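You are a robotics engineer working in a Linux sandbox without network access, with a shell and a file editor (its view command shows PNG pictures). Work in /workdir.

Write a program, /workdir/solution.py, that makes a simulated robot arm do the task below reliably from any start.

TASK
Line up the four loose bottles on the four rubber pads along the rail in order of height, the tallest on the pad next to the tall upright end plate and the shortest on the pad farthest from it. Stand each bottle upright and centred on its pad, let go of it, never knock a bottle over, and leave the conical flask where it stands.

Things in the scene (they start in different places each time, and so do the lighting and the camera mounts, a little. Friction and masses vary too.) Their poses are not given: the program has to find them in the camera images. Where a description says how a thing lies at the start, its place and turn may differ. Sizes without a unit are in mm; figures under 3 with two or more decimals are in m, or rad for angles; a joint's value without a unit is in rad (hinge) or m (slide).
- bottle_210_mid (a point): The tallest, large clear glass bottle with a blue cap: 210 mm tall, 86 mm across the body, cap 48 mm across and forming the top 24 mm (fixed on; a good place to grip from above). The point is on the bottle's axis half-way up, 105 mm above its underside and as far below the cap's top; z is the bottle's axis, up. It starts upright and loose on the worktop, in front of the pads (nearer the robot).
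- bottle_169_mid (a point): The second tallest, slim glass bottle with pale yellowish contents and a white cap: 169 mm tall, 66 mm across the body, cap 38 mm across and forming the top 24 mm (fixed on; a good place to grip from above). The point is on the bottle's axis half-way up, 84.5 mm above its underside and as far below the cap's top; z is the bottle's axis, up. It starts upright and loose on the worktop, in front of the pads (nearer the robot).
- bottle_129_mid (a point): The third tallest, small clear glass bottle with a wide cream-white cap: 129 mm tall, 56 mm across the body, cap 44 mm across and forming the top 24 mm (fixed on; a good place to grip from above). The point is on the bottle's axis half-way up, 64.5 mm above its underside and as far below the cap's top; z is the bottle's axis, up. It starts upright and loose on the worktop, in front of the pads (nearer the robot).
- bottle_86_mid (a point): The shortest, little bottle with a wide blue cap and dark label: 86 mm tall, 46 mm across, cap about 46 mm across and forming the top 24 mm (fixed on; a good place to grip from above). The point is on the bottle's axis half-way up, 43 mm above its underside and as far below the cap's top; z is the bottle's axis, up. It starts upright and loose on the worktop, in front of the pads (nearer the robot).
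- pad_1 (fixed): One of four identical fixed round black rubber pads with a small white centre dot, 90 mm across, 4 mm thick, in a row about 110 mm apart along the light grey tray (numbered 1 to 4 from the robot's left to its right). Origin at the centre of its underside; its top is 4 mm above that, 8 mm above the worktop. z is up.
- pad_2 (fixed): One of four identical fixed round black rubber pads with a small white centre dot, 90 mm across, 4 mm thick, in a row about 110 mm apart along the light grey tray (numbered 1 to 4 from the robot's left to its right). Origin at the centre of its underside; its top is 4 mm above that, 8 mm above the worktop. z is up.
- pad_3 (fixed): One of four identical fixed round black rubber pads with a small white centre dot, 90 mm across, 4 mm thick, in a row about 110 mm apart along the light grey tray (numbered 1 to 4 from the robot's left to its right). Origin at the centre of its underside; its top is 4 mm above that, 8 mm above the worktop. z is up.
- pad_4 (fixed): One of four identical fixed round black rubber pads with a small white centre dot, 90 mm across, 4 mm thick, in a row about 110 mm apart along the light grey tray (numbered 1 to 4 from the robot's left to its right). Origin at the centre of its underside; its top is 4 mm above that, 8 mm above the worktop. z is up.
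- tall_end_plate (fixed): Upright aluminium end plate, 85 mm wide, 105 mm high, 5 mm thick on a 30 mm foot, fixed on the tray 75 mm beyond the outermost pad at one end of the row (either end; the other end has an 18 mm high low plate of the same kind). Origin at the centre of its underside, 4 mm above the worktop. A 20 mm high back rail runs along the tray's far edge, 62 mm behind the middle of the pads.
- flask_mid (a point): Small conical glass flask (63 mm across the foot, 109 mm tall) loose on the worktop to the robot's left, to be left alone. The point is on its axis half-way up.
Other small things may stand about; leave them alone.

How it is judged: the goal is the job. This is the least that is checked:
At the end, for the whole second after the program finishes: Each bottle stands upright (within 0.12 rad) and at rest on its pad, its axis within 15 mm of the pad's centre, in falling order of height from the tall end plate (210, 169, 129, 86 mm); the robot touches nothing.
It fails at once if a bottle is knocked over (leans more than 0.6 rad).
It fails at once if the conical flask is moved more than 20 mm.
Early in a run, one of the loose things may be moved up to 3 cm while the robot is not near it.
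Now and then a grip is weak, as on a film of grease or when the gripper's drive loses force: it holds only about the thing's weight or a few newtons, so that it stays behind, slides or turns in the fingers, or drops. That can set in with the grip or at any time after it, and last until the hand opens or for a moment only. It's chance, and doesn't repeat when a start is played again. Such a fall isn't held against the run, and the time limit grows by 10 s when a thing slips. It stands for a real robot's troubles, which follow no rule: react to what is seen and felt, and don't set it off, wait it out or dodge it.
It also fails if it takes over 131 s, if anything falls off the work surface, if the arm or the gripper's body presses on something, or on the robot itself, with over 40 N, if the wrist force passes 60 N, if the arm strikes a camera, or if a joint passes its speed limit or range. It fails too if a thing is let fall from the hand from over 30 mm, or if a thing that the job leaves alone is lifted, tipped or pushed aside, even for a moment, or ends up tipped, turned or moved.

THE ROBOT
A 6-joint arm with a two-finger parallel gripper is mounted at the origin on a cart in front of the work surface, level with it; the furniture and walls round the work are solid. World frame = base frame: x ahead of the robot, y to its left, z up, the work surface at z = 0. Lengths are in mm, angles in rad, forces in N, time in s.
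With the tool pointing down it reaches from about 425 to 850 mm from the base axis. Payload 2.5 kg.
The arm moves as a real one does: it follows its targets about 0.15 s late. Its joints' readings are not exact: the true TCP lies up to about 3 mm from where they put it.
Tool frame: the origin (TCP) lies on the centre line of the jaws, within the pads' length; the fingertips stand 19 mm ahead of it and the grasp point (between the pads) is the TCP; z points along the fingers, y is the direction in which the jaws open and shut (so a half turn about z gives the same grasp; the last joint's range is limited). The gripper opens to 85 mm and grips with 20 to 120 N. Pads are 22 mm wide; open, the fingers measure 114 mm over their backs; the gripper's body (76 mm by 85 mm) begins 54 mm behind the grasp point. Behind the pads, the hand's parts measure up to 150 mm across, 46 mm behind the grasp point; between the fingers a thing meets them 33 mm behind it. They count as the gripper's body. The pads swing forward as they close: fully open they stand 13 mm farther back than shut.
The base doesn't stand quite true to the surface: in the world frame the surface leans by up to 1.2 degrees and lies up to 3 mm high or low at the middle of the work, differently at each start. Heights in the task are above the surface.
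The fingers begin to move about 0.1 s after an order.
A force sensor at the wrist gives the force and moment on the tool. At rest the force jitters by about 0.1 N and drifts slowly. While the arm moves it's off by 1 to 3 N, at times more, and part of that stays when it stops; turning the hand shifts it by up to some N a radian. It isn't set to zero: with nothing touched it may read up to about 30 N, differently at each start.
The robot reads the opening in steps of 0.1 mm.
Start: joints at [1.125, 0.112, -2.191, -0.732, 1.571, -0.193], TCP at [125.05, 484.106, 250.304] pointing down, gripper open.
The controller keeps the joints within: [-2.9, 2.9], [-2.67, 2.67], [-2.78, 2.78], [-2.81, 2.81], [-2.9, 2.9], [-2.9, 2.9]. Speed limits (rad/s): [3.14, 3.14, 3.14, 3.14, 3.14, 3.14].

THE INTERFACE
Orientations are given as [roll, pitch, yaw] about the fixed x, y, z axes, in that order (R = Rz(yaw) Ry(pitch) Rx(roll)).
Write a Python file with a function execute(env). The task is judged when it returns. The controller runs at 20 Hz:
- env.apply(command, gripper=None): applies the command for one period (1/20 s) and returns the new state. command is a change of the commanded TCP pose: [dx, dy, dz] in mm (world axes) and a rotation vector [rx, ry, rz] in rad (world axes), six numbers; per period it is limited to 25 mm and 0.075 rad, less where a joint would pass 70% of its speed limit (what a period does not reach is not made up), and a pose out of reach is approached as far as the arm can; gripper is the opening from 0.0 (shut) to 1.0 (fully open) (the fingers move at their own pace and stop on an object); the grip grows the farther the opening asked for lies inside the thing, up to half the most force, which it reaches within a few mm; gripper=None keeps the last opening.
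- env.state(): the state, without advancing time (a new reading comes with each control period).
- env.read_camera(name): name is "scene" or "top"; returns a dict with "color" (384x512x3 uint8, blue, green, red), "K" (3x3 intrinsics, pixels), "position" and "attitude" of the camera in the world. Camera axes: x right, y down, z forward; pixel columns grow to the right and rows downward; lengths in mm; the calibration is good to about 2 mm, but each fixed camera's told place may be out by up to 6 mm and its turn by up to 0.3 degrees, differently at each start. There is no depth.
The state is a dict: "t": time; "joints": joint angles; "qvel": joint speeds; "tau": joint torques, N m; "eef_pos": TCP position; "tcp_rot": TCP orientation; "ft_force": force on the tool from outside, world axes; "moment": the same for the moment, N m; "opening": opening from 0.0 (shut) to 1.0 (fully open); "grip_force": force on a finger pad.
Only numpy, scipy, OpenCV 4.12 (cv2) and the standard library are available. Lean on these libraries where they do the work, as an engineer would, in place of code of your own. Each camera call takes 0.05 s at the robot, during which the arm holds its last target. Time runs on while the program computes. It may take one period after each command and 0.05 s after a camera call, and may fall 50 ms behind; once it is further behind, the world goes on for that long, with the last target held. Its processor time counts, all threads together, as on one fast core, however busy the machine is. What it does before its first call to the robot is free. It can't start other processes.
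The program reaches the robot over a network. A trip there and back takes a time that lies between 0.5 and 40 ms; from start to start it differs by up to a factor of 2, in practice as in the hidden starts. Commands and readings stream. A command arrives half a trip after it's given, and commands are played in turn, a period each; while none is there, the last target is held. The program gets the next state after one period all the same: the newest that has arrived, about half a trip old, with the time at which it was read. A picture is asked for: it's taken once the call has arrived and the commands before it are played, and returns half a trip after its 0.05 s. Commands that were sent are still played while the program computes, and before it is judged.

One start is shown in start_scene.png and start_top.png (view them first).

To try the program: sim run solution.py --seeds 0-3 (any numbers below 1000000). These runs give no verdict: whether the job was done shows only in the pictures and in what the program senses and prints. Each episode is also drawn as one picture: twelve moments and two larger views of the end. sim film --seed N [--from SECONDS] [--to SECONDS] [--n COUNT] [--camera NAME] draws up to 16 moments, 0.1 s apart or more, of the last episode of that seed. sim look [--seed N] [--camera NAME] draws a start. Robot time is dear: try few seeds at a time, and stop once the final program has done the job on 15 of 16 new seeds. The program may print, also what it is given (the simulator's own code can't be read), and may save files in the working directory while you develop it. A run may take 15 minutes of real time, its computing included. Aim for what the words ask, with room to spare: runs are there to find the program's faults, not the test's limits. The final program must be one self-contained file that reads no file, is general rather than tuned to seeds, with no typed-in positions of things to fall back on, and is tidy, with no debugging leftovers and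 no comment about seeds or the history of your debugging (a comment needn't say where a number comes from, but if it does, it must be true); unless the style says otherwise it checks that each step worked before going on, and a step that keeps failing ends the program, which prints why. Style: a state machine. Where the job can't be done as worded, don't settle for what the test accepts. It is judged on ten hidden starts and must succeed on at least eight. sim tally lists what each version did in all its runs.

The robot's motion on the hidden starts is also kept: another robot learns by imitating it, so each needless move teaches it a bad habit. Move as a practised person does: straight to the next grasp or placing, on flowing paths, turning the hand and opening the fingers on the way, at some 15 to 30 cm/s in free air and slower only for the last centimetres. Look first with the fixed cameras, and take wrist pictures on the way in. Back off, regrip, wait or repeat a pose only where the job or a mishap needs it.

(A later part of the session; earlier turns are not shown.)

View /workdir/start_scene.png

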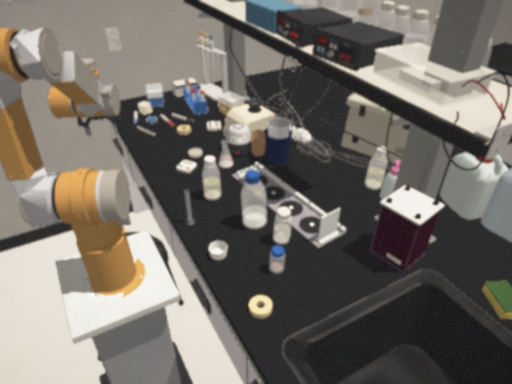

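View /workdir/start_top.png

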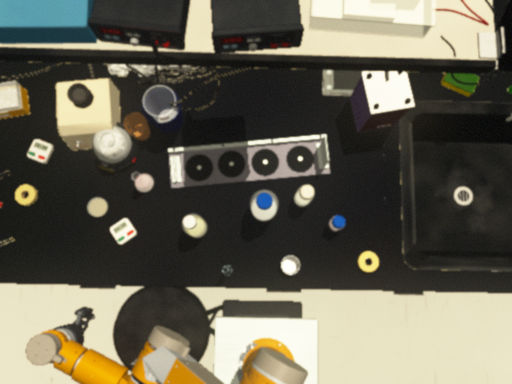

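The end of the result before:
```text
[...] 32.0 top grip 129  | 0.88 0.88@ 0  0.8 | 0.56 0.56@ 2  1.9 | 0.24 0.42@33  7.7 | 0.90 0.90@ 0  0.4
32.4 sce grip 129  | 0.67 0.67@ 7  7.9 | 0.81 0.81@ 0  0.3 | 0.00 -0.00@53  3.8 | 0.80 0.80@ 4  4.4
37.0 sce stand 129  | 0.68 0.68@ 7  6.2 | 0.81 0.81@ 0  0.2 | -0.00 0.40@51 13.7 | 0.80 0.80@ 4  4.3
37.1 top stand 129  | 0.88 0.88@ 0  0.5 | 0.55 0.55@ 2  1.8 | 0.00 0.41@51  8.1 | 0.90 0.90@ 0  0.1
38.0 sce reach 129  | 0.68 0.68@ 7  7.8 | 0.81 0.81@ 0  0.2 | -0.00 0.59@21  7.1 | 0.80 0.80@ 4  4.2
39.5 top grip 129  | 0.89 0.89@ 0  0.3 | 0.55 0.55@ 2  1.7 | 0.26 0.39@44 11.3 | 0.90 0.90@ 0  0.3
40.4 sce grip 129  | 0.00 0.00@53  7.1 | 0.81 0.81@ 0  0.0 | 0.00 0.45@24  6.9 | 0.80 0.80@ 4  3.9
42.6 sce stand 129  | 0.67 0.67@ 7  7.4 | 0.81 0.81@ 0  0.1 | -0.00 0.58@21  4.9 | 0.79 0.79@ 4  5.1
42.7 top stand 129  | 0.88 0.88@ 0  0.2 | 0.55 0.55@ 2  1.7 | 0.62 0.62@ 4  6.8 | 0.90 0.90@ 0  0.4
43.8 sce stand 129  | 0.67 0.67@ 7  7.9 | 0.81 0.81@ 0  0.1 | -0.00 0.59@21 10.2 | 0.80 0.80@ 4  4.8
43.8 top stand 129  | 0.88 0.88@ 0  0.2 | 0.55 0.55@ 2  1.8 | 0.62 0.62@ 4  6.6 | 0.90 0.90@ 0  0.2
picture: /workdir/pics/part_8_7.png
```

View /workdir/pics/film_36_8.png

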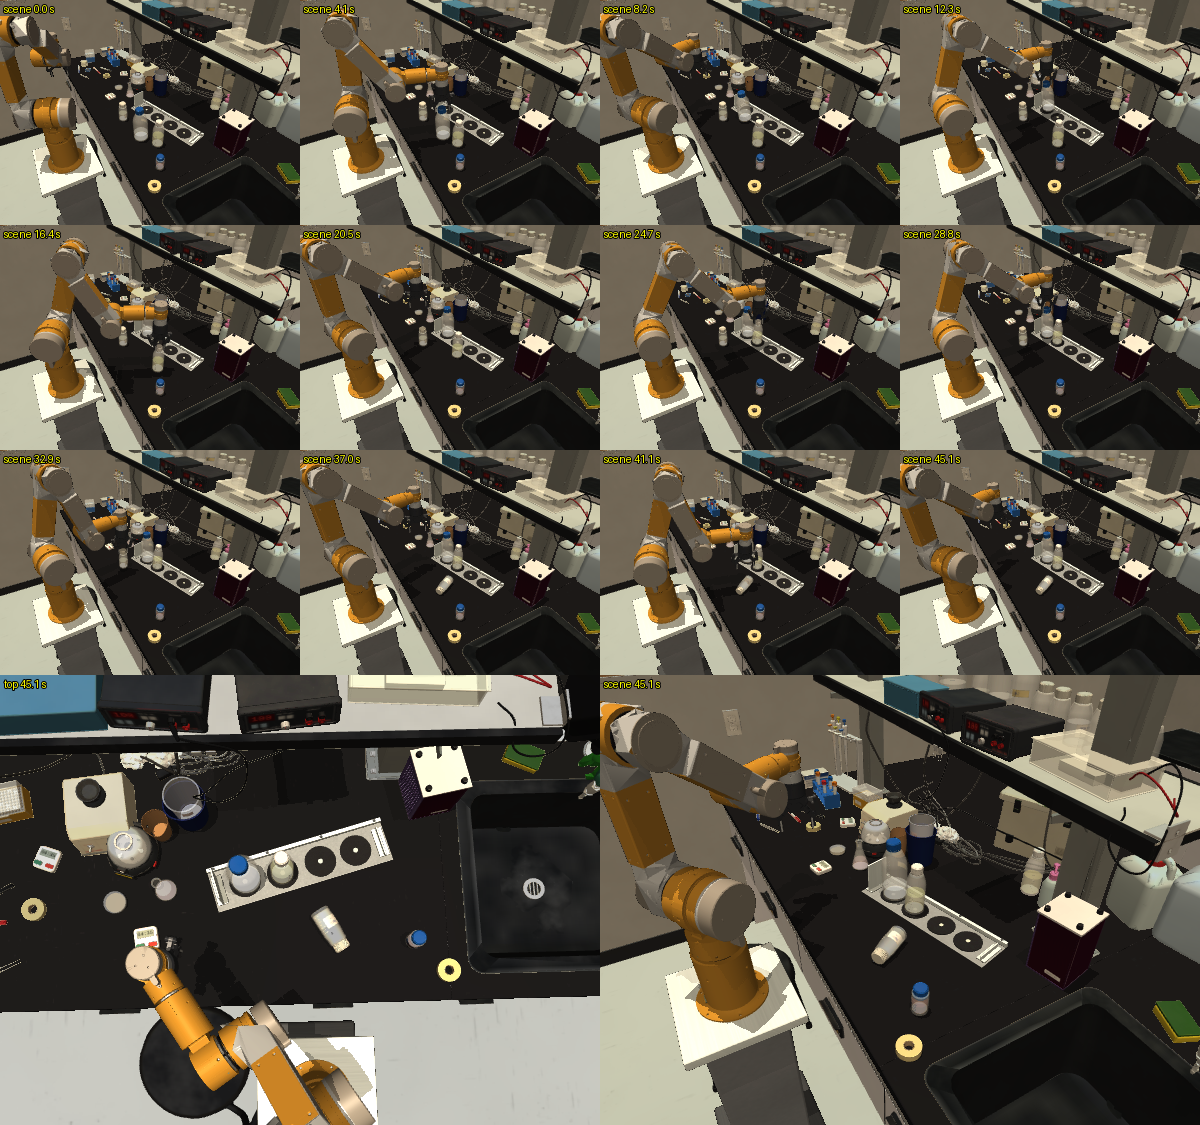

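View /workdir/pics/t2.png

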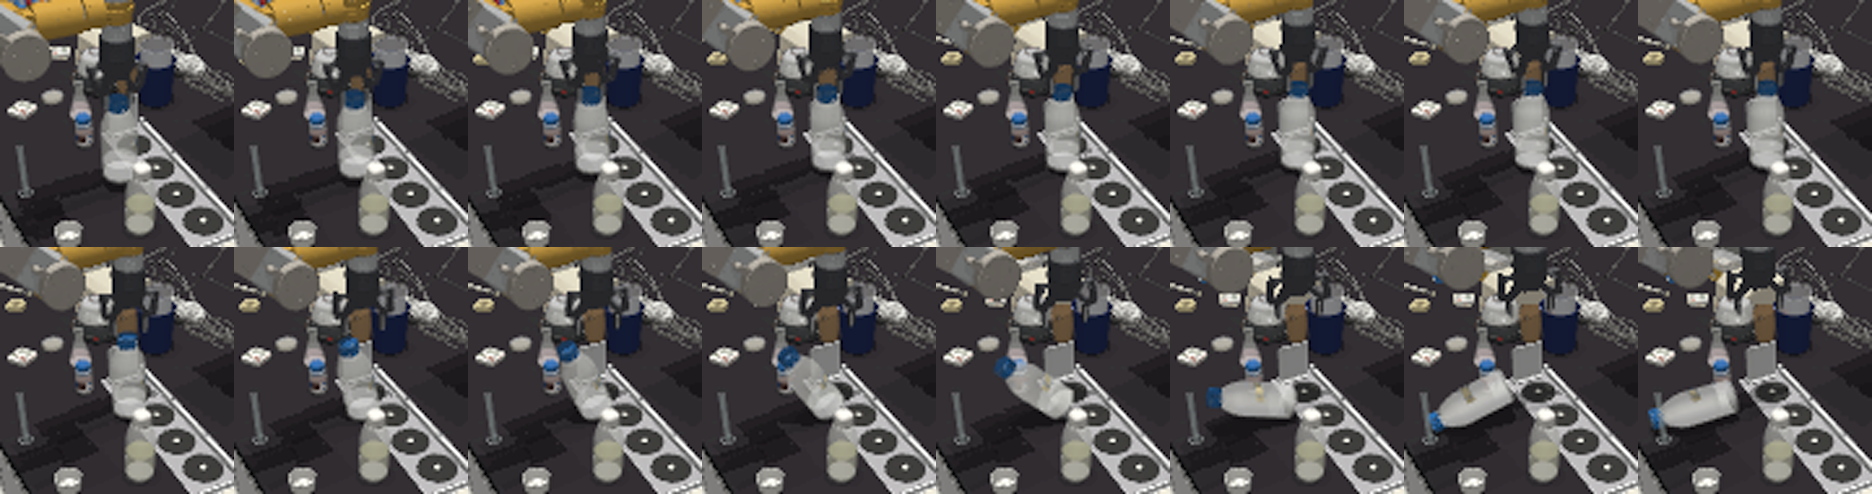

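```bash
cd /workdir && wc -l solution.py && sed -n 1,480p solution.py
```

```bash
cd /workdir && sed -n 480,1000p solution.py; cat dev/hook.py dev/mk.py dev/ed.py; sim tally
```

```text
1067 solution.py
"""Line up four bottles on four pads, the tallest next to the tall end plate.

The two fixed cameras find the caps and the pads as discs of known size and height. Their mounting
errors and the lean of the worktop are estimated from things that both cameras see and from the
round cover on top of the robot's wrist. Each bottle is gripped by its cap, carried low round
whatever is in the way and lowered until the wrist feels the pad. Job, at the end of the file, is
the state machine. Lengths are in mm, angles in rad, forces in N.
"""
from dataclasses import dataclass
from itertools import product

import cv2
import numpy as np
from scipy import ndimage
from scipy.spatial.transform import Rotation

cv2.setNumThreads(1)

# The robot
PERIOD = 0.05
START_TCP = (125.05, 484.106, 250.304)
FULL_OPENING, FINGER_HALF_WIDTH = 85.0, 11.0
MIN_REACH, MAX_REACH = 425.0, 850.0
SHOULDER_OFFSET = 97.0          # the arm's plane passes this far beside the base axis
LAST_JOINT_RANGE = 2.7
WRIST_HEIGHT = 214.0            # the wrist's centre above the TCP
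BODY_RADIUS = 50.0              # the gripper's body, over its corners
COVER_HEIGHT, COVER_RADIUS = 261.0, 32.0    # the wrist's top cover, on the tool axis above the TCP
# The open hand as upright cylinders: offset along the jaws, radius, underside relative to the TCP.
HAND = ((-44, 17, -19), (44, 17, -19), (-55, 22, 10), (55, 22, 10), (0, 45, 33), (0, 57, 54))

# The tray
TRAY_TOP, PAD_TOP = 4.0, 8.0
PAD_RADIUS, DOT_RADIUS, PAD_PITCH = 45.0, 9.0, 110.0
PLATE_GAP, PLATE_WIDTH, TALL_PLATE, LOW_PLATE = 75.0, 85.0, 105.0, 18.0
RAIL_GAP, RAIL_HEIGHT = 62.0, 20.0
TRAY_HALF_WIDTH, TRAY_OVERHANG = 70.0, 105.0

# Keep-out zone: a cable hangs from the shelf beyond this x, at about this height. To the right of
# this y it falls back.
CABLE_X, CABLE_Y, CABLE_Z = 685.0, 140.0, 365.0
CABLE_SETBACK = 20.0            # near it the hand leans so as to stand this much farther from it

# Handling
GRIP_DEPTH = 8.0                # the TCP below the cap's top
SQUEEZE = 16.0                  # the opening asked for lies this far inside the cap
FIRM_GRIP = 35.0
LIFT_HEIGHT = 32.0              # a bottle's underside above the worktop as it sets out ...
ARRIVAL_HEIGHT = 20.0           # ... and as it comes over its pad
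HOVER = 55.0                    # the empty hand comes and goes this far straight above a grasp
FREE_SPEED, CARRY_SPEED, GRASP_SPEED, CREEP_SPEED = 280.0, 200.0, 45.0, 22.0
ACCELERATION, TURN_SPEED = 700.0, 1.0
MOVED = 8.0                     # a cap seen this far from its known place has moved
MAX_TRIES = 5

# The part of the worktop that is searched and mapped: the robot's working range.
AREA_MIN, AREA_MAX = np.array([100.0, -650.0]), np.array([850.0, 750.0])


class Failure(Exception):
    """The job cannot go on."""


def unit(vector):
    return vector / max(np.linalg.norm(vector), 1e-9)


def smoothstep(u):
    u = np.clip(u, 0.0, 1.0)
    return u * u * (3 - 2 * u)


def heading(angle):
    return np.stack([np.cos(angle), np.sin(angle)], axis=-1)


def from_segment(points, start, end):
    """The vectors to points from the nearest place on a line segment."""
    axis = unit(end - start)
    along = np.clip((points - start) @ axis, 0, np.linalg.norm(end - start))
    return points - start - along[..., None] * axis


# ---------------------------------------------------------------------------------------------
# Seeing
# ---------------------------------------------------------------------------------------------

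@dataclass
class Sighting:
    """A point on a level plane as one camera places it, and how mounting errors would shift it."""
    xy: np.ndarray
    jacobian: np.ndarray
    noise: float

    @classmethod
    def exact(cls, xy):
        """A point known from the robot's own readings."""
        return cls(xy, np.zeros((2, Calibration.SIZE)), 0.5)


class View:
    """One picture, with its camera's told pose and the place of the wrist's cover at the time."""

    def __init__(self, name, picture, cover):
        self.name = name
        self.cover = cover
        self.position = np.asarray(picture["position"], float)
        self.projection = picture["K"] @ Rotation.from_euler("xyz", picture["attitude"]).as_matrix().T
        blue, green, red = cv2.split(picture["color"].astype(np.float32))
        self.layers = {"white": (blue + green + red) / 3, "cover": blue,
                       "blue": 600 * np.clip(np.minimum(green - red, blue - green), 0, None) / (blue + 60),
                       "any": np.maximum(np.maximum(blue, green), red)}

    def project(self, points):
        pixels = (np.asarray(points) - self.position) @ self.projection.T
        return pixels[..., :2] / pixels[..., 2:]

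    def sample(self, layer, points):
        pixels = self.project(points).astype(np.float32)
        return cv2.remap(self.layers[layer], pixels, None, cv2.INTER_CUBIC,
                         borderMode=cv2.BORDER_REPLICATE)

    def rectify(self, image, z, low, high, cell):
        """The image laid on the plane at height z; rows run along x and columns along y."""
        rows, columns = np.round((high - low) / cell).astype(int) + 1
        plane = np.column_stack([[0, cell, 0], [cell, 0, 0], np.r_[low, z] - self.position])
        return cv2.warpPerspective(image, self.projection @ plane, (columns, rows),
                                   flags=cv2.INTER_LINEAR | cv2.WARP_INVERSE_MAP)

    def sighting(self, xy, z, noise, on_worktop=True):
        ray = np.r_[xy, z] - self.position
        slide = ray[:2] / ray[2]
        onto_plane = np.column_stack([np.eye(2), -slide])
        jacobian = np.zeros((2, Calibration.SIZE))
        jacobian[:, Calibration.CAMERA[self.name]] = onto_plane @ np.hstack(
            [np.eye(3), np.cross(np.eye(3), ray).T])
        if on_worktop:
            jacobian[:, Calibration.WORKTOP] = np.outer(slide, Calibration.worktop_terms(xy))
        return Sighting(np.array(xy, float), jacobian, noise)

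    def hand_distance(self, point):
        """How near the hand's axis comes to the line of sight to a point."""
        axis = self.cover - np.outer(np.linspace(0, COVER_HEIGHT, 10), [0, 0, 1])
        return np.linalg.norm(from_segment(axis, self.position, point), axis=1).min()

    def sweep(self, xy, z, depth):
        """How far a point at xy seems to shift on the plane at height z when it sinks by depth."""
        return (self.position[:2] - xy) * depth / (self.position[2] - z + depth)

    def fit_disc(self, layer, xy, z, radius, depth=0.0):
        """Refine a bright disc's centre on its rim. Returns it and the share of the rim that fits."""
        spokes = heading(np.linspace(0, 2 * np.pi, 40, endpoint=False))
        sweep = self.sweep(xy, z, depth)
        hubs = np.outer(spokes @ sweep > 0, sweep)
        offsets = np.linspace(-6, 6, 25)
        design = np.column_stack([spokes, np.ones(len(spokes))])
        for _ in range(2):
            flat = xy + hubs[:, None] + spokes[:, None] * (radius + offsets)[None, :, None]
            profile = self.sample(layer, np.dstack([flat, np.full(flat.shape[:2], z)]))
            fall = -ndimage.gaussian_filter1d(profile, 2.0, axis=1, order=1, mode="nearest")
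            edge = offsets[fall.argmax(axis=1)]
            strength = np.clip(fall.max(axis=1) / 2.0, 0.01, 1.0) * (np.abs(edge) < 5.5) + 1e-3
            weight = strength
            for _ in range(5):
                normal = design.T @ (design * weight[:, None]) + np.diag([0.1, 0.1, 8.0])
                step = np.linalg.solve(normal, design.T @ (weight * edge))
                weight = strength / (1 + ((edge - design @ step) / 1.2) ** 2)
            xy = xy + step[:2]
        return xy, weight.mean()


class DiscMap:
    """How well a bright disc of a given radius and height fits each place in a region (up to 1).

    With a depth, the disc is the top of a cylinder whose side is bright as well.
    """
    CELL = 2.5

    def __init__(self, view, layer, z, radius, low, high, depth=0.0, least_level=None):
        cells = radius / self.CELL
        sweep = view.sweep((low + high) / 2, z, depth) / self.CELL
        size = int(cells + np.abs(sweep).max()) + 3
        self.low = low - size * self.CELL
        image = view.rectify(view.layers[layer], z, self.low, high + size * self.CELL, self.CELL)
        slopes = [cv2.Sobel(image, cv2.CV_32F, *order, scale=1 / 8) for order in ((0, 1), (1, 0))]
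        steepness = cv2.magnitude(*slopes) + 5
        grid = np.moveaxis(np.mgrid[-size:size + 1, -size:size + 1], 0, -1)
        outward = from_segment(grid, np.zeros(2), sweep)
        distance = np.linalg.norm(outward, axis=-1) + 1e-6
        rim = np.exp(-0.5 * ((distance - cells) / 0.6) ** 2)
        rim /= rim.sum() * distance
        score = -sum(cv2.filter2D(slope / steepness, -1, rim * outward[..., axis])
                     for axis, slope in enumerate(slopes))
        if least_level is not None:
            score *= cv2.GaussianBlur(image, (0, 0), cells / 3) > least_level
        self.score = np.pad(score[size:-size, size:-size], size)

    def best_near(self, xy, reach):
        centre = np.round((xy - self.low) / self.CELL).astype(int)
        cells = round(reach / self.CELL)
        first = np.maximum(centre - cells, 0)
        window = self.score[first[0]:centre[0] + cells + 1, first[1]:centre[1] + cells + 1]
        if not window.size:
            return xy, 0.0
        index = np.unravel_index(window.argmax(), window.shape)
        return self.low + (first + index) * self.CELL, float(window[index])

    def peaks(self, least):
        """The local maxima above a score, the best first."""
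        tops = (self.score >= cv2.dilate(self.score, np.ones((13, 13)))) & (self.score > least)
        found = [(self.low + index * self.CELL, float(self.score[tuple(index)]))
                 for index in np.argwhere(tops)]
        return sorted(found, key=lambda peak: -peak[1])


class Calibration:
    """A Kalman filter over each camera's shift and turn and the worktop's height and lean."""
    SIZE = 15
    CAMERA = {"top": slice(0, 6), "scene": slice(6, 12)}
    WORKTOP = slice(12, 15)
    WORK_CENTRE = np.array([550.0, 0.0])

    def __init__(self):
        self.errors = np.zeros(self.SIZE)
        self.tied_to_arm = False
        self.covariance = np.diag(np.square(([3.0] * 3 + [0.0025] * 3) * 2 + [2.5, 0.009, 0.009]))

    @classmethod
    def worktop_terms(cls, xy):
        return np.insert(xy - cls.WORK_CENTRE, 0, 1.0, axis=-1)

    def worktop(self, xy):
        return self.worktop_terms(xy) @ self.errors[self.WORKTOP]

    def lean(self):
        """The level part of the worktop's upward normal."""
        return -self.errors[self.WORKTOP][1:]

    def correct(self, sighting):
        return sighting.xy + sighting.jacobian @ self.errors

    def match(self, first, second):
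        """Learn from two sightings of the same point, unless they are too far apart to be one."""
        gap = self.correct(second) - self.correct(first)
        jacobian = first.jacobian - second.jacobian
        information = np.linalg.inv(jacobian @ self.covariance @ jacobian.T
                                    + np.eye(2) * (first.noise ** 2 + second.noise ** 2))
        if gap @ information @ gap < 14:
            gain = self.covariance @ jacobian.T @ information
            self.errors = self.errors + gain @ gap
            self.covariance = self.covariance - gain @ jacobian @ self.covariance

    def match_wrist(self, view):
        """Learn from where the wrist's cover shows in a picture from above."""
        xy, z = view.cover[:2], view.cover[2]
        rough, _ = DiscMap(view, "cover", z, COVER_RADIUS, xy - 18, xy + 18).best_near(xy, 18)
        seen, share = view.fit_disc("cover", rough, z, COVER_RADIUS)
        if share > 0.5:
            self.match(view.sighting(seen, z, 1.0, on_worktop=False), Sighting.exact(xy))
            self.tied_to_arm = True


@dataclass(eq=False)
class Bottle:
    height: float
    radius: float
    cap_radius: float
    colour: str
    side: float = 0.0           # how much of the cap's side shows in the colour of its top
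    pad: Sighting = None        # where it belongs
    cap: Sighting = None        # where its cap's top is
    overhead: Sighting = None   # the same, as last seen by the top camera, which is the more exact
    support: float = 0.0        # the height of what it stands on
    placed: bool = False
    checked: bool = False       # seen since the hand last let go of it
    tries: int = 0

    def __str__(self):
        return f"the {self.height:.0f} mm bottle"

    @property
    def top(self):
        return self.support + self.height

    @property
    def rim(self):
        """The height at which the edge of the cap's top shows in the pictures."""
        return self.top - 3.0

    def cap_map(self, view, low, high):
        least_level = {"blue": 45, "white": 175}[self.colour]
        return DiscMap(view, self.colour, self.rim, self.cap_radius, low, high, self.side, least_level)

    def sight_cap(self, view, rough):
        xy, _ = view.fit_disc(self.colour, rough, self.rim, self.cap_radius, self.side)
        oblique_noise = {"blue": 3.0, "white": 1.7}[self.colour]
        return view.sighting(xy, self.rim, 1.0 if view.name == "top" else oblique_noise)


class World:
    """What is known of the worktop. Heights are above its surface."""
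    CELL = 5.0
    CLEAR = {"top": 0.72, "scene": 0.62}        # the least score of a cap that is clearly seen
    CLUTTER_HEIGHT = 150        # other things are looked for up to this height

    def __init__(self, top, scene):
        self.calibration = Calibration()
        self.bottles = [Bottle(210, 43, 24, "blue", 21), Bottle(169, 33, 19, "white"),
                        Bottle(129, 28, 22, "white"), Bottle(86, 23, 21, "blue", 4)]
        self.pads = self.find_pads(top, scene)
        for bottle, pad in zip(self.bottles, self.pads):
            bottle.pad = pad
        for bottle in self.bottles:
            if not self.find_bottle(bottle, top, scene):
                raise Failure(f"{bottle} is not to be seen")
        self.clutter = self.find_clutter(top, scene)

    def at(self, sighting):
        return self.calibration.correct(sighting)

    def apart(self, first, second):
        return np.linalg.norm(self.at(first) - self.at(second))

    def foot(self, bottle):
        return self.at(bottle.cap) - self.calibration.lean() * bottle.height

    def cap_goal(self, bottle):
        return self.at(bottle.pad) + self.calibration.lean() * bottle.height

    def off_centre(self, bottle):
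        return np.linalg.norm(self.foot(bottle) - self.at(bottle.pad))

    def centred(self, bottle):
        """Whether the bottle is on the middle of its pad, as far as its sighting can tell."""
        return self.off_centre(bottle) < (9 if bottle.cap is bottle.overhead else 12)

    def tray_axes(self):
        """The row's ends, the tall plate's first, its direction, and the direction to the rail."""
        first, last = self.at(self.pads[0]), self.at(self.pads[-1])
        along = unit(last - first)
        back = np.array([along[1], -along[0]])
        return first, last, along, back * np.sign(back @ first)

    def on_tray(self, xy, margin=0.0):
        first, last, along, back = self.tray_axes()
        beyond = max((first - xy) @ along, (xy - last) @ along)
        return abs((xy - first) @ back) < TRAY_HALF_WIDTH + margin and beyond < TRAY_OVERHANG + margin

    def support_under(self, xy):
        if any(np.linalg.norm(xy - self.at(pad)) < PAD_RADIUS for pad in self.pads):
            return PAD_TOP
        return TRAY_TOP if self.on_tray(xy) else 0.0

    def find_pads(self, top, scene):
        """The four dark discs with a bright dot, in order from the tall end plate."""
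        dots = DiscMap(top, "white", PAD_TOP, DOT_RADIUS, AREA_MIN, AREA_MAX)
        rims = DiscMap(top, "white", PAD_TOP, PAD_RADIUS, AREA_MIN, AREA_MAX)
        rims.score *= -1
        found = sorted(dots.peaks(0.5), key=lambda dot: -rims.best_near(dot[0], 5)[1])[:4]
        centres = np.array(sorted((top.fit_disc("white", xy, PAD_TOP, DOT_RADIUS)[0]
                                   for xy, _ in found), key=lambda xy: xy[1]))
        if len(centres) < 4 or np.any(np.linalg.norm(
                np.diff(centres, axis=0) - PAD_PITCH * unit(centres[3] - centres[0]), axis=1) > 30):
            raise Failure("no row of four pads is to be seen")
        pads = [top.sighting(xy, PAD_TOP, 0.7) for xy in centres]
        for pad in pads:
            dots = DiscMap(scene, "white", PAD_TOP, DOT_RADIUS, pad.xy - 25, pad.xy + 25)
            rough, score = dots.best_near(pad.xy, 22)
            if score > 0.65:
                xy, _ = scene.fit_disc("white", rough, PAD_TOP, DOT_RADIUS)
                self.calibration.match(pad, scene.sighting(xy, PAD_TOP, 1.5))
        along = unit(centres[3] - centres[0])
        right = self.tall_plate_score(scene, centres[0], -along)
        left = self.tall_plate_score(scene, centres[3], along)
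        if abs(right - left) < 0.1:
            raise Failure("it is not clear at which end the tall plate stands")
        return pads if right > left else pads[::-1]

    @staticmethod
    def tall_plate_score(scene, end_pad, outward):
        """How well the outline of a tall plate beyond this end pad follows edges in the picture."""
        across = np.array([outward[1], -outward[0]]) * PLATE_WIDTH / 2
        middle, high = end_pad + PLATE_GAP * outward, TRAY_TOP + TALL_PLATE
        corners = np.array([[*(middle - across), 45], [*(middle - across), high],
                            [*(middle + across), high], [*(middle + across), 45]])
        image = scene.layers["white"]
        slopes = np.dstack([cv2.Sobel(image, cv2.CV_32F, 1, 0), cv2.Sobel(image, cv2.CV_32F, 0, 1)]) / 8
        slopes /= np.linalg.norm(slopes, axis=2, keepdims=True) + 4
        shifts = np.array(list(product(np.arange(-4, 4.1, 0.5), repeat=2)))
        pixels = scene.project(corners)
        total = 0.0
        for start, end in zip(pixels[:-1], pixels[1:]):
            normal = unit(end - start)[::-1] * [1, -1]
            line = shifts[:, None] + np.linspace(start, end, 14)[1:-1]
            crossing = cv2.remap(slopes, line.astype(np.float32), None, cv2.INTER_LINEAR) @ normal
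            total = total + (crossing ** 2).mean(axis=1)
        return total.max() / 3

    def find_bottle(self, bottle, top, scene, low=AREA_MIN, high=AREA_MAX, slack=15):
        """Search a region for a cap that both cameras, give or take slack, show at the right height."""
        taken = [self.at(other.cap) for other in self.bottles if other is not bottle and other.cap]
        best_score, best = 1.1, None
        for view, second in ((top, scene), (scene, top)):
            for xy, score in bottle.cap_map(view, low, high).peaks(0.6):
                place = self.at(view.sighting(xy, bottle.rim, 1))
                if np.linalg.norm(place) < MIN_REACH - 50 or any(
                        np.linalg.norm(place - other) < 40 for other in taken):
                    continue
                expected = self.expect(second, place, bottle.rim)
                echo = bottle.cap_map(second, expected - slack, expected + slack).best_near(expected, slack)
                if score + echo[1] > best_score:
                    best_score, best = score + echo[1], {view: (xy, score), second: echo}
        if best is None:
            return False
        above, oblique = (bottle.sight_cap(view, best[view][0]) for view in (top, scene))
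        clear_above, clear_oblique = (best[view][1] > self.CLEAR[view.name] for view in (top, scene))
        if clear_above and clear_oblique:
            self.calibration.match(above, oblique)
        bottle.overhead = above if clear_above or not clear_oblique else None
        bottle.cap, bottle.checked = bottle.overhead or oblique, True
        return True

    def expect(self, view, xy, z):
        """Where a camera would place the point that truly lies at xy."""
        return 2 * xy - self.at(view.sighting(xy, z, 1))

    def track(self, view, bottles):
        """Look for each bottle round its last known place; a hidden one keeps that place."""
        for bottle in bottles:
            seen = self.sight_again(view, bottle)
            if seen is None:
                continue
            if view.name == "top":
                bottle.overhead = seen
            elif bottle.overhead and self.apart(seen, bottle.overhead) < MOVED * (1.5 if bottle.placed else 1):
                seen = bottle.overhead
            bottle.cap, bottle.checked = seen, True

    def sight_again(self, view, bottle):
        known = self.at(bottle.cap)
        # A white cap is easily mistaken when it is in the hand's shadow or partly hidden.
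        doubtful = bottle.colour == "white"
        if doubtful and view.hand_distance(np.r_[known, bottle.top]) < 85:
            return None
        expected = self.expect(view, known, bottle.rim)
        caps = bottle.cap_map(view, expected - 40, expected + 40)
        xy, score = caps.best_near(expected, 38)
        near_xy, near_score = caps.best_near(expected, 5)
        if score < near_score + 0.12:
            xy, score = near_xy, near_score
        if score < self.CLEAR[view.name]:
            return None
        seen = bottle.sight_cap(view, xy)
        if self.apart(seen, bottle.cap) > MOVED and (
                doubtful and score < 0.72 or self.shows_another(view, seen, bottle)):
            return None
        return seen

    def shows_another(self, view, seen, bottle):
        """Whether a disc taken for this bottle's cap lies where the picture shows another's cap."""
        pixel = view.project(np.r_[seen.xy, bottle.rim])
        return any(np.linalg.norm(pixel - view.project(np.r_[self.expect(view, self.at(other.cap), other.rim), other.rim])) < 8
                   for other in self.bottles if other is not bottle)

    def find_clutter(self, top, scene):
        """A height map of all else that stands out from the dark worktop in both pictures."""
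        masks = []
        for view in (top, scene):
            image = cv2.blur(view.layers["any"], (3, 3))
            worktop = np.median(view.rectify(image, 0, AREA_MIN, AREA_MAX, 20))
            relief = cv2.morphologyEx(image, cv2.MORPH_TOPHAT, np.ones((31, 31)))
            masks.append(((relief > 25) | (image > worktop + 70)).astype(np.uint8))
        first, last, along, back = self.tray_axes()
        ring = heading(np.linspace(0, 2 * np.pi, 16, endpoint=False))
        side = np.array([[-1], [1]]) * back * (TRAY_HALF_WIDTH + 12)
        reach = along * (TRAY_OVERHANG + 12)
        solids = [(np.vstack([first - reach + side, last + reach + side]), TRAY_TOP + RAIL_HEIGHT),
                  (first - along * PLATE_GAP + ring * 55, TRAY_TOP + TALL_PLATE)]
        solids += [(self.foot(bottle) + ring * (bottle.radius + 9), bottle.height)
                   for bottle in self.bottles]
```

```text
                   for bottle in self.bottles]
        for outline, height in solids:
            corners = [np.r_[self.expect(top, xy, z), z] for xy in outline for z in (0, height)]
            cv2.fillConvexPoly(masks[0], cv2.convexHull(top.project(corners).round().astype(np.int32)), 0)
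        # Things stand on the worktop: a column counts up to where either picture stops showing it.
        column, heights = 1, np.float32(0)
        for z in range(5, self.CLUTTER_HEIGHT, 10):
            for view, mask in zip((top, scene), masks):
                shift = self.expect(view, Calibration.WORK_CENTRE, z) - Calibration.WORK_CENTRE
                column = column & view.rectify(mask, z, AREA_MIN + shift, AREA_MAX + shift, self.CELL)
            heights = heights + column * np.float32(10)
        return heights

    def heights(self, without=None):
        """A height map of everything on the worktop."""
        heights = self.clutter.copy()
        first, last, along, back = self.tray_axes()
        across = back * PLATE_WIDTH / 2
        bars = [(first - along * PLATE_GAP + across, first - along * PLATE_GAP - across, 5, TALL_PLATE),
                (last + along * PLATE_GAP + across, last + along * PLATE_GAP - across, 8, LOW_PLATE),
                (first - along * TRAY_OVERHANG + back * RAIL_GAP,
                 last + along * TRAY_OVERHANG + back * RAIL_GAP, 6, RAIL_HEIGHT)]
        bars = [(start, end, radius, TRAY_TOP + height) for start, end, radius, height in bars]
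        for bottle in self.bottles:
            if bottle is not without:
                xy = self.at(bottle.cap)
                bars += [(xy, xy, bottle.radius, bottle.top - 25), (xy, xy, bottle.cap_radius, bottle.top)]
        for start, end, radius, height in bars:
            low, high = (np.clip((corner - AREA_MIN) / self.CELL, 0, heights.shape).astype(int)
                         for corner in (np.minimum(start, end) - radius, np.maximum(start, end) + radius + 10))
            window = np.s_[low[0]:high[0], low[1]:high[1]]
            cells = np.moveaxis(np.mgrid[window], 0, -1) * self.CELL + AREA_MIN
            inside = np.linalg.norm(from_segment(cells, start, end), axis=-1) <= radius + 1
            heights[window] = np.maximum(heights[window], inside * height)
        return heights


# ---------------------------------------------------------------------------------------------
# Planning. A pose is (x, y, height above the worktop, yaw, pitch) of the TCP. At zero pitch the
# tool points down; pitch leans it about the direction in which the jaws open.
# ---------------------------------------------------------------------------------------------

def on_tool_axis(poses, height):
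    """The x and y of the tool's axis at a height above the TCP."""
    return poses[..., :2] + height * np.sin(poses[..., 4:]) * heading(poses[..., 3])


def cable_overlap(xy):
    """How far the gripper's body would reach into the keep-out zone with its axis at xy."""
    return xy[..., 0] + BODY_RADIUS - CABLE_X - np.maximum(CABLE_Y - xy[..., 1], 0)


class Planner:
    """Chooses hand turns and curves that keep the hand and its load clear of a height map."""
    LEVEL, HEADROOM = 10.0, 12.0
    AMPLE, TIGHT = 35.0, 10.0       # sideways clearances
    BLOCKED = 1e5                   # the cost of a route that is not clear

    def __init__(self, world, without=None):
        self.world = world
        heights = world.heights(without)
        cells = np.stack([cv2.distanceTransform((heights <= z).astype(np.uint8), cv2.DIST_L2, 5)
                          for z in np.arange(0, 240, self.LEVEL)])
        self.room = np.minimum(cells, 100) * world.CELL

    def clearance(self, poses, load=None):
        """The sideways room left round the hand, and the bottle in it, at each pose."""
        parts = HAND + (((0, load.radius, GRIP_DEPTH - load.height),) if load else ())
        jaws = heading(poses[..., 3] - np.pi / 2)
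        room = np.inf
        for offset, radius, underside in parts:
            centre = on_tool_axis(poses, max(underside, 0)) + offset * jaws
            cell = (centre - AREA_MIN) / self.world.CELL + 0.5
            level = (poses[..., 2] + underside - self.HEADROOM) / self.LEVEL
            index = [part.astype(int) for part in (level, cell[..., 0], cell[..., 1])]
            flat = np.ravel_multi_index(index, self.room.shape, mode="clip")
            room = np.minimum(room, self.room.take(flat) - radius)
        return room

    def turn_for(self, point, yaw, pitch=0.0):
        """The pose at a point that turns the hand least from yaw and leaves it room."""
        yaws = yaw + np.linspace(-np.pi, np.pi, 49)
        poses = np.column_stack([np.tile(point, (len(yaws), 1)), yaws, np.full(len(yaws), pitch)])
        base = np.arctan2(point[1], point[0]) - np.arcsin(SHOULDER_OFFSET / np.hypot(*point[:2]))
        wrist = np.linalg.norm(on_tool_axis(poses, WRIST_HEIGHT), axis=1)
        barred = (np.abs(base - yaws) > LAST_JOINT_RANGE) | (wrist < min(MIN_REACH, np.hypot(*point[:2])) - 1)
        cost = np.abs(yaws - yaw) + np.maximum(self.AMPLE - self.clearance(poses), 0) ** 2 / 150
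        if pitch and cable_overlap(point) > 0:      # lean towards the robot, away from the cable
            cost += 3 * np.abs(yaws)
            barred |= np.abs(yaws) > 0.9
        return poses[(cost + 100 * barred).argmin()]

    def route(self, start, goal, levels, bends, load=None):
        """The best cubic curve from above start to above goal, as a line of poses, and its cost.

        levels lists the heights at which it may begin and end; bends the angles to the straight
        line at which it may leave and arrive.
        """
        span = goal[:2] - start[:2]
        handles = np.vstack([heading(np.arctan2(span[1], span[0]) + np.asarray(bends))
                             * np.linalg.norm(span) * share for share in (1 / 3, 0.6)])
        leave, arrive = (np.array(side) for side in zip(*product(handles, repeat=2)))

        def curves(count, leave, arrive, level):
            u = np.linspace(0, 1, count)[:, None]
            xy = ((1 - u) ** 3 * start[:2] + 3 * u * (1 - u) ** 2 * (start[:2] + leave[:, None])
                  + 3 * u * u * (1 - u) * (goal[:2] - arrive[:, None]) + u ** 3 * goal[:2])
            rest = np.hstack([level[0] + u * (level[1] - level[0]),
                              start[3:] + smoothstep(u) * (goal[3:] - start[3:])])
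            return np.dstack([xy, np.broadcast_to(rest, (len(xy), count, 3))])

        shapes = curves(26, leave, arrive, levels[0])
        steps = np.diff(shapes[..., :2], axis=1)
        lengths = np.linalg.norm(steps, axis=2)
        winding = np.abs(np.diff(np.unwrap(np.arctan2(steps[..., 1], steps[..., 0])))).sum(axis=1)
        shape_cost = lengths.sum(axis=1) + 15 * winding + 50 * self.straying(shapes)
        best_cost, best = np.inf, None
        for level in levels:
            climb = abs(level[0] - start[2]) + abs(level[1] - level[0]) + abs(level[1] - goal[2])
            base_cost = shape_cost + climb * (5 if load else 1)
            open_ = np.flatnonzero(base_cost < best_cost)
            if not len(open_):
                continue
            room = self.clearance(curves(26, leave[open_], arrive[open_], level), load)
            needed = np.minimum(np.maximum(room[:, [0, -1]].min(axis=1) - 2, 3), self.TIGHT)
            crowding = (np.maximum(1 - room[:, 1:] / self.AMPLE, 0) ** 2 * lengths[open_]).sum(axis=1)
            cost = base_cost[open_] + 5 * crowding + self.BLOCKED * (room.min(axis=1) < needed)
            if cost.min() < best_cost:
                pick = open_[[cost.argmin()]]
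                best_cost, best = cost.min(), curves(60, leave[pick], arrive[pick], level)[0]
        return np.vstack([start, best, goal]), best_cost

    def straying(self, curves):
        """How far curves go too near the base, behind the pads or towards the cable, beyond their ends."""
        first, _, _, back = self.world.tray_axes()
        excesses = (MIN_REACH - np.linalg.norm(on_tool_axis(curves, WRIST_HEIGHT), axis=2),
                    (curves[..., :2] - first) @ back - 10,
                    cable_overlap(on_tool_axis(curves, 100)))
        return sum(np.maximum(excess.max(axis=1) - max(excess[0, 0], excess[0, -1], 0) - 2, 0)
                   for excess in excesses)

    def free_route(self, start, goal, rise, drop):
        """For the empty hand: rise, pass over things, and come straight down."""
        extras = (0, 25, 50, 85, 130, 180)
        levels = [(start[2] + rise + first, goal[2] + drop + second)
                  for first, second in sorted(product(extras, repeat=2), key=sum)]
        return self.route(start, goal, levels, (-0.8, -0.55, -0.35, -0.17, 0, 0.17, 0.35, 0.55, 0.8))

    def carry_route(self, start, goal, bottle):
        """For a bottle: round things, just above the worktop, and over them only if it must be."""
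        heights = [(LIFT_HEIGHT + bottle.support, ARRIVAL_HEIGHT)]
        heights += [(height, height) for height in (43, 63, 103, 123, 153, 193, 233)]
        levels = np.array(heights) + bottle.height - GRIP_DEPTH
        bends = (-1.9, -1.4, -1.0, -0.7, -0.4, -0.2, 0, 0.2, 0.4, 0.7, 1.0, 1.4, 1.9)
        return self.route(start, goal, levels, bends, bottle)


def timed(line, speed, arrival_speed=None, rounding=45):
    """One pose for each period along a line of poses, with its corners rounded off.

    With an arrival speed the last centimetres are slow enough to feel a contact in time.
    """
    def arc_length(poses):
        steps = np.diff(poses, axis=0) * [1, 1, 1, 20, 20]
        return np.r_[0, np.cumsum(np.linalg.norm(steps, axis=1) + 1e-6)]

    def resample(poses, old, new):
        return np.column_stack([np.interp(new, old, column) for column in poses.T])

    length = arc_length(line)
    poses = resample(line, length, np.linspace(0, length[-1], int(length[-1]) + 3))
    pad = rounding // 2
    poses = np.pad(poses, ((pad, pad), (0, 0)), mode="reflect", reflect_type="odd")
    poses = ndimage.uniform_filter1d(poses, 2 * pad + 1, axis=0)[pad:-pad]
    length = arc_length(poses)
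    slope = np.gradient(poses, length, axis=0)
    curvature = np.linalg.norm(np.gradient(slope[:, :3], length, axis=0), axis=1)
    limit = np.minimum.reduce([np.full(len(poses), speed),
                               np.sqrt(ACCELERATION / (curvature + 1e-6)),
                               TURN_SPEED / (np.linalg.norm(slope[:, 3:], axis=1) + 1e-9)])
    if arrival_speed:
        left = np.maximum(length[-1] - length - 2, 0)
        limit = np.minimum(limit, np.maximum(CREEP_SPEED + 1.7 * left + 0.025 * left ** 2, arrival_speed))
    limit[[0, -1]] = 10.0, CREEP_SPEED
    gain = 2 * ACCELERATION * length
    squared = np.minimum.accumulate(limit ** 2 - gain) + gain
    squared = np.minimum.accumulate((squared + gain)[::-1])[::-1] - gain
    speeds = np.sqrt(squared)
    times = np.r_[0, np.cumsum(2 * np.diff(length) / (speeds[1:] + speeds[:-1]))]
    return resample(poses, times, np.linspace(0, times[-1], int(times[-1] / PERIOD) + 2))[1:]


# ---------------------------------------------------------------------------------------------
# Acting
# ---------------------------------------------------------------------------------------------

class Arm:
    """Keeps the commanded pose, which is relative to the leaning worktop, and sends its changes."""

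    def __init__(self, env):
        self.env = env
        self.state = env.state()
        self.position = np.array(START_TCP)
        self.yaw, self.pitch = self.state["tcp_rot"][2], 0.0
        self.rotation = Rotation.from_euler("xyz", [np.pi, 0, self.yaw])
        self.calibration = Calibration()
        self.lean = np.zeros(2)
        self.forces = [self.state["ft_force"]]

    @property
    def pose(self):
        return self.pose_at(self.position)

    @property
    def measured_pose(self):
        return self.pose_at(self.state["eef_pos"])

    @property
    def opening(self):
        return self.state["opening"] * FULL_OPENING

    @property
    def cover(self):
        tool_axis = Rotation.from_euler("xyz", self.state["tcp_rot"]).as_matrix()[:, 2]
        return self.state["eef_pos"] - COVER_HEIGHT * tool_axis

    def pose_at(self, position):
        height = position[2] - self.calibration.worktop(position[:2])
        return np.r_[position[:2], height, self.yaw, self.pitch]

    def step(self, pose):
        target = pose[:3] + [0, 0, self.calibration.worktop(pose[:2])]
        move = target - self.position
        move = unit(move) * min(np.linalg.norm(move), 24.0)
        self.lean += np.clip(self.calibration.lean() - self.lean, -0.002, 0.002)
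        rotation = (Rotation.from_rotvec([-self.lean[1], self.lean[0], 0])
                    * Rotation.from_euler("xyz", [np.pi, pose[4], pose[3]]))
        turn = (rotation * self.rotation.inv()).as_rotvec()
        turn = unit(turn) * min(np.linalg.norm(turn), 0.07)
        self.position, self.yaw, self.pitch = self.position + move, pose[3], pose[4]
        self.rotation = Rotation.from_rotvec(turn) * self.rotation
        self.send(np.r_[move, turn])

    def hold(self, opening=None):
        self.send(np.zeros(6), None if opening is None else opening / FULL_OPENING)

    def send(self, command, gripper=None):
        self.state = self.env.apply(command, gripper)
        self.forces.append(self.state["ft_force"])

    def look(self, name):
        before = self.cover
        picture = self.env.read_camera(name)
        self.state = self.env.state()
        return View(name, picture, (before + self.cover) / 2)

    def push(self):
        """The force on the tool beyond what it was a moment ago."""
        return self.forces[-1] - np.median(self.forces[-9:-1], axis=0)

    def yield_to_contact(self):
        """Take back the part of the descent that the arm has been told but has not yet made."""
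        pose = self.pose
        pose[2] = self.measured_pose[2] - 0.5
        self.step(pose)

    def brake(self, path):
        """Come to rest smoothly along what is left of a path."""
        line = np.vstack([self.pose, path])
        for progress in np.cumsum([0.75, 0.5, 0.25]):
            self.step(np.array([np.interp(progress, np.arange(len(line)), column) for column in line.T]))


class Job:
    """The state machine. Each state is a method that returns the next state, or None at the end."""

    def __init__(self, env):
        self.arm = Arm(env)
        self.world = None
        self.bottle = None          # the bottle being dealt with
        self.held_at = None         # the opening with its cap firmly held
        self.surveys = 0
        self.stand_backs = 0

    def run(self):
        state = self.survey
        while state is not None:
            state = state()

    def survey(self):
        """Find the pads, the tall plate, the bottles and all else on the worktop."""
        arm = self.arm
        scene, top = arm.look("scene"), arm.look("top")
        try:
            self.world = World(top, scene)
        except Failure:
            self.surveys += 1
            if self.surveys == MAX_TRIES:
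                raise
            return self.survey
        arm.calibration = self.world.calibration
        return self.choose

    def choose(self):
        """Take the tallest bottle that is not on its pad: the hand then passes above the rest."""
        for bottle in self.world.bottles:
            if not (bottle.placed and self.world.centred(bottle)):
                self.bottle = bottle
                if bottle.placed:
                    bottle.placed = False
                    self.count_try(f"it stands {self.world.off_centre(bottle):.0f} mm off its pad's centre")
                return self.reach
        return self.finish

    def count_try(self, trouble):
        print(f"{self.bottle}: {trouble} (t = {self.arm.state['t']:.1f} s)")
        self.bottle.tries += 1
        if self.bottle.tries == MAX_TRIES:
            raise Failure(f"{self.bottle} could not be handled in {MAX_TRIES} tries; last, {trouble}")

    def grasp_point(self):
        return np.r_[self.world.at(self.bottle.cap), self.bottle.top - GRIP_DEPTH]

    def rise_needed(self):
        """How far the hand must go straight up to be well above any cap between its fingers."""
        pose = self.arm.pose
        tops = [bottle.top for bottle in self.world.bottles
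                if np.linalg.norm(self.world.at(bottle.cap) - pose[:2]) < 70]
        return max([top - GRIP_DEPTH + HOVER - pose[2] for top in tops] + [0])

    def grasp_pose(self, planner):
        """The grasp: already turned for the pad, and leaning if either place is near the cable."""
        point = self.grasp_point()
        at_pad = np.r_[self.world.cap_goal(self.bottle), PAD_TOP + self.bottle.height - GRIP_DEPTH]
        pitch = 0.0
        if max(cable_overlap(point), cable_overlap(at_pad)) > 0:
            pitch = -CABLE_SETBACK / (CABLE_Z - point[2] - HOVER)
        return planner.turn_for(point, planner.turn_for(at_pad, self.arm.yaw, pitch)[3], pitch)

    def reach(self):
        """Bring the open hand down round the cap, looking on the way in whether it has moved."""
        arm, world, bottle = self.arm, self.world, self.bottle
        round_it = Planner(world, without=bottle)
        goal = self.grasp_pose(round_it)
        line, cost = Planner(world).free_route(arm.pose, goal, self.rise_needed(), HOVER)
        if cost > Planner.BLOCKED or not MIN_REACH - 45 < np.hypot(*goal[:2]) < MAX_REACH:
            raise Failure(f"the hand has no way to {bottle}")
        path = timed(line, FREE_SPEED, GRASP_SPEED)
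        looks = [("scene", 150)]        # the camera, and how far from the grasp it is asked
        if not world.calibration.tied_to_arm:
            looks += [("scene", 42), ("top", 24)]
        while len(path):
            left = np.linalg.norm(path[0, :3] - goal[:3])
            if looks and left < looks[0][1] and len(path) > 3:
                name, _ = looks.pop(0)
                before = bottle.cap
                arm.step((path[0] + path[1]) / 2)       # half a period ahead, to bridge the picture
                self.watch(name, [bottle] if name == "scene" else [])
                moved = world.apart(bottle.cap, before)
                shift = np.r_[self.grasp_point()[:2] - goal[:2], 0, 0, 0]
                path, goal = path[2:], goal + shift
                if moved > MOVED:
                    print(f"{bottle} has moved {moved:.0f} mm")
                    if left < HOVER or round_it.clearance(goal) < Planner.TIGHT:
                        arm.brake(path)
                        self.count_try("the grasp is planned again")
                        return self.reach
                periods = min(max(np.sum(path[:, 2] > goal[2] + 0.6 * HOVER), 6), len(path))
                path = path + smoothstep(np.arange(1, len(path) + 1) / periods)[:, None] * shift
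            arm.step(path[0])
            path = path[1:]
            if np.linalg.norm(arm.push()) > (6 if left < 20 else 12):
                arm.yield_to_contact()
                self.count_try("the hand touched something on the way in")
                return self.stand_back
        return self.grip

    def regrip(self):
        """Let go, see where the cap is now, and move the open hand straight to the grasp again."""
        arm = self.arm
        self.open_hand()
        for _ in range(4):              # the bottle settles while the fingers finish opening
            arm.hold()
        self.watch("scene", [self.bottle])
        if np.linalg.norm(self.grasp_point()[:2] - arm.pose[:2]) > 32:
            return self.reach
        goal = np.r_[self.grasp_point(), arm.pose[3:]]
        for pose in timed(np.array([arm.pose, goal]), FREE_SPEED, GRASP_SPEED):
            arm.step(pose)
            if np.linalg.norm(arm.push()) > 8:
                arm.yield_to_contact()
                return self.stand_back
        return self.grip

    def watch(self, name, bottles=None):
        """Take a picture to refine the calibration and check on bottles, by default the others."""
        view = self.arm.look(name)
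        if name == "top":
            self.world.calibration.match_wrist(view)
        others = [bottle for bottle in self.world.bottles if bottle is not self.bottle]
        self.world.track(view, others if bottles is None else bottles)

    def grip(self):
        """Close on the cap and check that it is held firmly and in the middle of the fingers."""
        arm, bottle = self.arm, self.bottle
        width = 2 * bottle.cap_radius
        for _ in range(4):
            arm.hold(width - SQUEEZE)
        self.watch("top")
        for _ in range(16):
            before = arm.opening
            arm.hold()
            if arm.state["grip_force"] > FIRM_GRIP and abs(arm.opening - before) < 1.0:
                break
        aimed_at = bottle.cap
        self.watch("scene", self.world.bottles)
        sideways = abs((self.world.at(bottle.cap) - arm.pose[:2]) @ heading(arm.yaw))
        if sideways > FINGER_HALF_WIDTH:
            self.count_try(f"it is {sideways:.0f} mm off the middle of the fingers")
            return self.regrip
        bottle.cap = aimed_at           # half hidden by the fingers, it was only seen roughly
        if not width - 10 < arm.opening < width + 8:
            self.count_try(f"the fingers closed to {arm.opening:.0f} mm, which is not its cap")
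            return self.let_go
        if arm.state["grip_force"] < FIRM_GRIP:
            self.count_try("the grip is weak")
            return self.regrip
        self.held_at = arm.opening
        return self.carry

    def slipping(self):
        return self.arm.state["grip_force"] < FIRM_GRIP or abs(self.arm.opening - self.held_at) > 2.0

    def carry(self):
        """Take the bottle to its pad and lower it until the pad is felt."""
        arm, world, bottle = self.arm, self.world, self.bottle
        planner = Planner(world, without=bottle)
        start = arm.pose
        point = np.r_[world.cap_goal(bottle), start[2] + PAD_TOP - bottle.support]
        goal = planner.turn_for(point, arm.yaw, arm.pitch)
        line, cost = planner.carry_route(start, goal, bottle)
        crowded = planner.clearance(goal, bottle) < Planner.TIGHT and any(
            other.placed and not world.centred(other) for other in world.bottles)
        if crowded or cost > Planner.BLOCKED:
            self.open_hand()
            self.count_try("the way to its pad is not clear")
            return self.choose
        path = timed(line, CARRY_SPEED, CREEP_SPEED, rounding=26)
        creep = np.outer(np.arange(1, 11) * CREEP_SPEED * PERIOD, [0, 0, -1, 0, 0])
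        path = np.vstack([path, goal + creep])
        for index, pose in enumerate(path):
            arm.step(pose)
            landing = np.linalg.norm(pose[:2] - goal[:2]) < 3
            if landing and arm.push()[2] > (4.0 if pose[2] < goal[2] + 8 else 7.0):
                arm.yield_to_contact()
                return self.release
            if self.slipping():
                if landing:
                    return self.land_slipped
                arm.brake(path[index + 1:])
                self.count_try("it slipped")
                return self.set_down
            if index > 10 and np.linalg.norm(arm.push()) > 20:
                arm.brake(path[index + 1:])
                self.count_try("it met something on the way")
                return self.set_down
        self.count_try("the pad was not felt")
        return self.let_go

    def lower(self, xy):
        """Lower a bottle that may have slid in the fingers onto a spot; False if it has left them."""
        arm, bottle = self.arm, self.bottle
        pose = arm.pose
        floor = self.world.support_under(xy) + bottle.height - GRIP_DEPTH
        while pose[2] > floor - 2:
            if arm.opening < 2 * bottle.cap_radius - SQUEEZE + 3:
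                return False
            pose[:2] += np.clip(xy - pose[:2], -3, 3)
            pose[2] -= PERIOD * np.clip(3 * (pose[2] - floor - 25), 40, 150)
            arm.step(pose)
            if arm.push()[2] > 5:
                arm.yield_to_contact()
                break
        return True

    def land_slipped(self):
        """The grip gave way just above the pad: finish the descent."""
        self.count_try("it slipped above its pad")
        return self.release if self.lower(self.arm.pose[:2]) else self.let_go

    def set_down(self):
        """Stand a slipping bottle down, and grip it afresh if it is sure to be under the hand."""
        arm, world, bottle = self.arm, self.world, self.bottle
        origin, here = world.at(bottle.cap), arm.pose[:2]
        if np.linalg.norm(here - origin) < 12:
            self.lower(origin)
        elif self.lower(here) and arm.state["grip_force"] > FIRM_GRIP and not world.on_tray(here, bottle.radius):
            self.leave_bottle()
        else:
            return self.let_go
        return self.regrip

    def open_hand(self):
        arm = self.arm
        clear = min(max(arm.opening, 2 * self.bottle.cap_radius) + 14, FULL_OPENING - 1)
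        for _ in range(30):
            arm.hold(FULL_OPENING)
            if arm.opening > clear:
                return
        raise Failure("the hand does not open")

    def leave_bottle(self):
        """Note that the bottle was left under the hand and has yet to be seen there."""
        bottle, xy = self.bottle, self.arm.measured_pose[:2]
        bottle.cap, bottle.overhead = Sighting.exact(xy), None
        bottle.support = self.world.support_under(xy)
        bottle.checked = False

    def release(self):
        """Open the hand with the bottle standing on its pad."""
        self.arm.hold(FULL_OPENING)
_done={};_cnt=[0]
def HOOK(job,c,g):
    b=job.bottle
    if b is None or job.held_at is None: return c,g
    if _cnt[0]>0:
        _cnt[0]-=1
        if _cnt[0]==0 and g is None: return c,(2*b.cap_radius-SQUEEZE)/85
    elif b.height not in _done and job.arm.state['grip_force']>30:
        p=job.arm.position[:2]
        if np.linalg.norm(p-job.world.at(b.pad))<{210:90,169:130,129:50,86:110}[b.height] and np.linalg.norm(c[:2])>3:
            _done[b.height]=1;_cnt[0]=3;print('DROP',b.height,p.round(),'speed %.0f'%(np.linalg.norm(c[:2])*20));return c,(job.held_at+4)/85
    return c,g
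import sys
s=open('/workdir/solution.py').read()
s+='''

_execute=execute
HOOK=None
'''+(open(sys.argv[1]).read() if len(sys.argv)>1 else '')+'''
def execute(env):
    import pickle,time,traceback
    L={'steps':[],'pics':[],'states':[],'cal':[]}
    class E:
        def state(s): return env.state()
        def apply(s,c,gripper=None):
            if HOOK: c,gripper=HOOK(job,c,gripper)
            r=env.apply(c,gripper); L['steps'].append((job.arm.position.copy(),gripper,r)); return r
        def read_camera(s,n):
            p=env.read_camera(n); L['pics'].append((n,p,env.state(),job.arm.cover)); return p
    job=Job(E())
    def run():
        st=job.survey
        while st is not None:
            w=job.world
            L['states'].append((job.arm.state['t'],st.__name__,job.bottle and job.bottle.height,w and [(w.at(b.cap).round(1),b.rim,b.checked) for b in w.bottles],w and w.calibration.errors.copy()))
            st=st()
    try: run()
    except Failure as f: print('stopped:',f)
    except Exception: print(traceback.format_exc())
    name='%d'%abs(L['pics'][0][1]['position'].prod())
    print('log',name[-5:]); pickle.dump(L,open('/workdir/data/run%s.pkl'%name[-5:],'wb'))
'''
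open('/workdir/dev/logged.py','w').write(s)
def edit(pairs,path='/workdir/solution.py'):
    s=open(path).read()
    for a,b in pairs:
        assert s.count(a)==1,(s.count(a),a)
        s=s.replace(a,b)
    open(path,'w').write(s)
version 1, dev/cap.py: 2 runs, on seeds 0-1; peak wrist force 0 N, highest fall 0 mm, largest shift of a thing to be left alone 0 mm
version 2, dev/cap.py: 18 runs, on seeds 2-19; peak wrist force 0 N, highest fall 0 mm, largest shift of a thing to be left alone 0 mm
version 3, dev/ex.py: 1 runs, on seeds 0; peak wrist force 24 N, highest fall 0 mm, largest shift of a thing to be left alone 0 mm
version 4, dev/ex2.py: 1 runs, on seeds 0; peak wrist force 21 N, highest fall 0 mm, largest shift of a thing to be left alone 0 mm
version 5, dev/logged.py: 3 runs, on seeds 0-2; peak wrist force 35 N, highest fall 0 mm, largest shift of a thing to be left alone 0 mm
version 6, dev/logged.py: 3 runs, on seeds 1-3; peak wrist force 15 N, highest fall 0 mm, largest shift of a thing to be left alone 0 mm
version 7, dev/logged.py: 4 runs, on seeds 3-6; peak wrist force 25 N, highest fall 0 mm, largest shift of a thing to be left alone 0 mm
version 8, dev/logged.py: 2 runs, on seeds 7-8; peak wrist force 15 N, highest fall 184 mm, largest shift of a thing to be left alone 46 mm
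version 9, dev/logged.py: 2 runs, on seeds 7-8; peak wrist force 26 N, highest fall 36 mm, largest shift of a thing to be left alone 0 mm
The program as it stands hasn't run.
```

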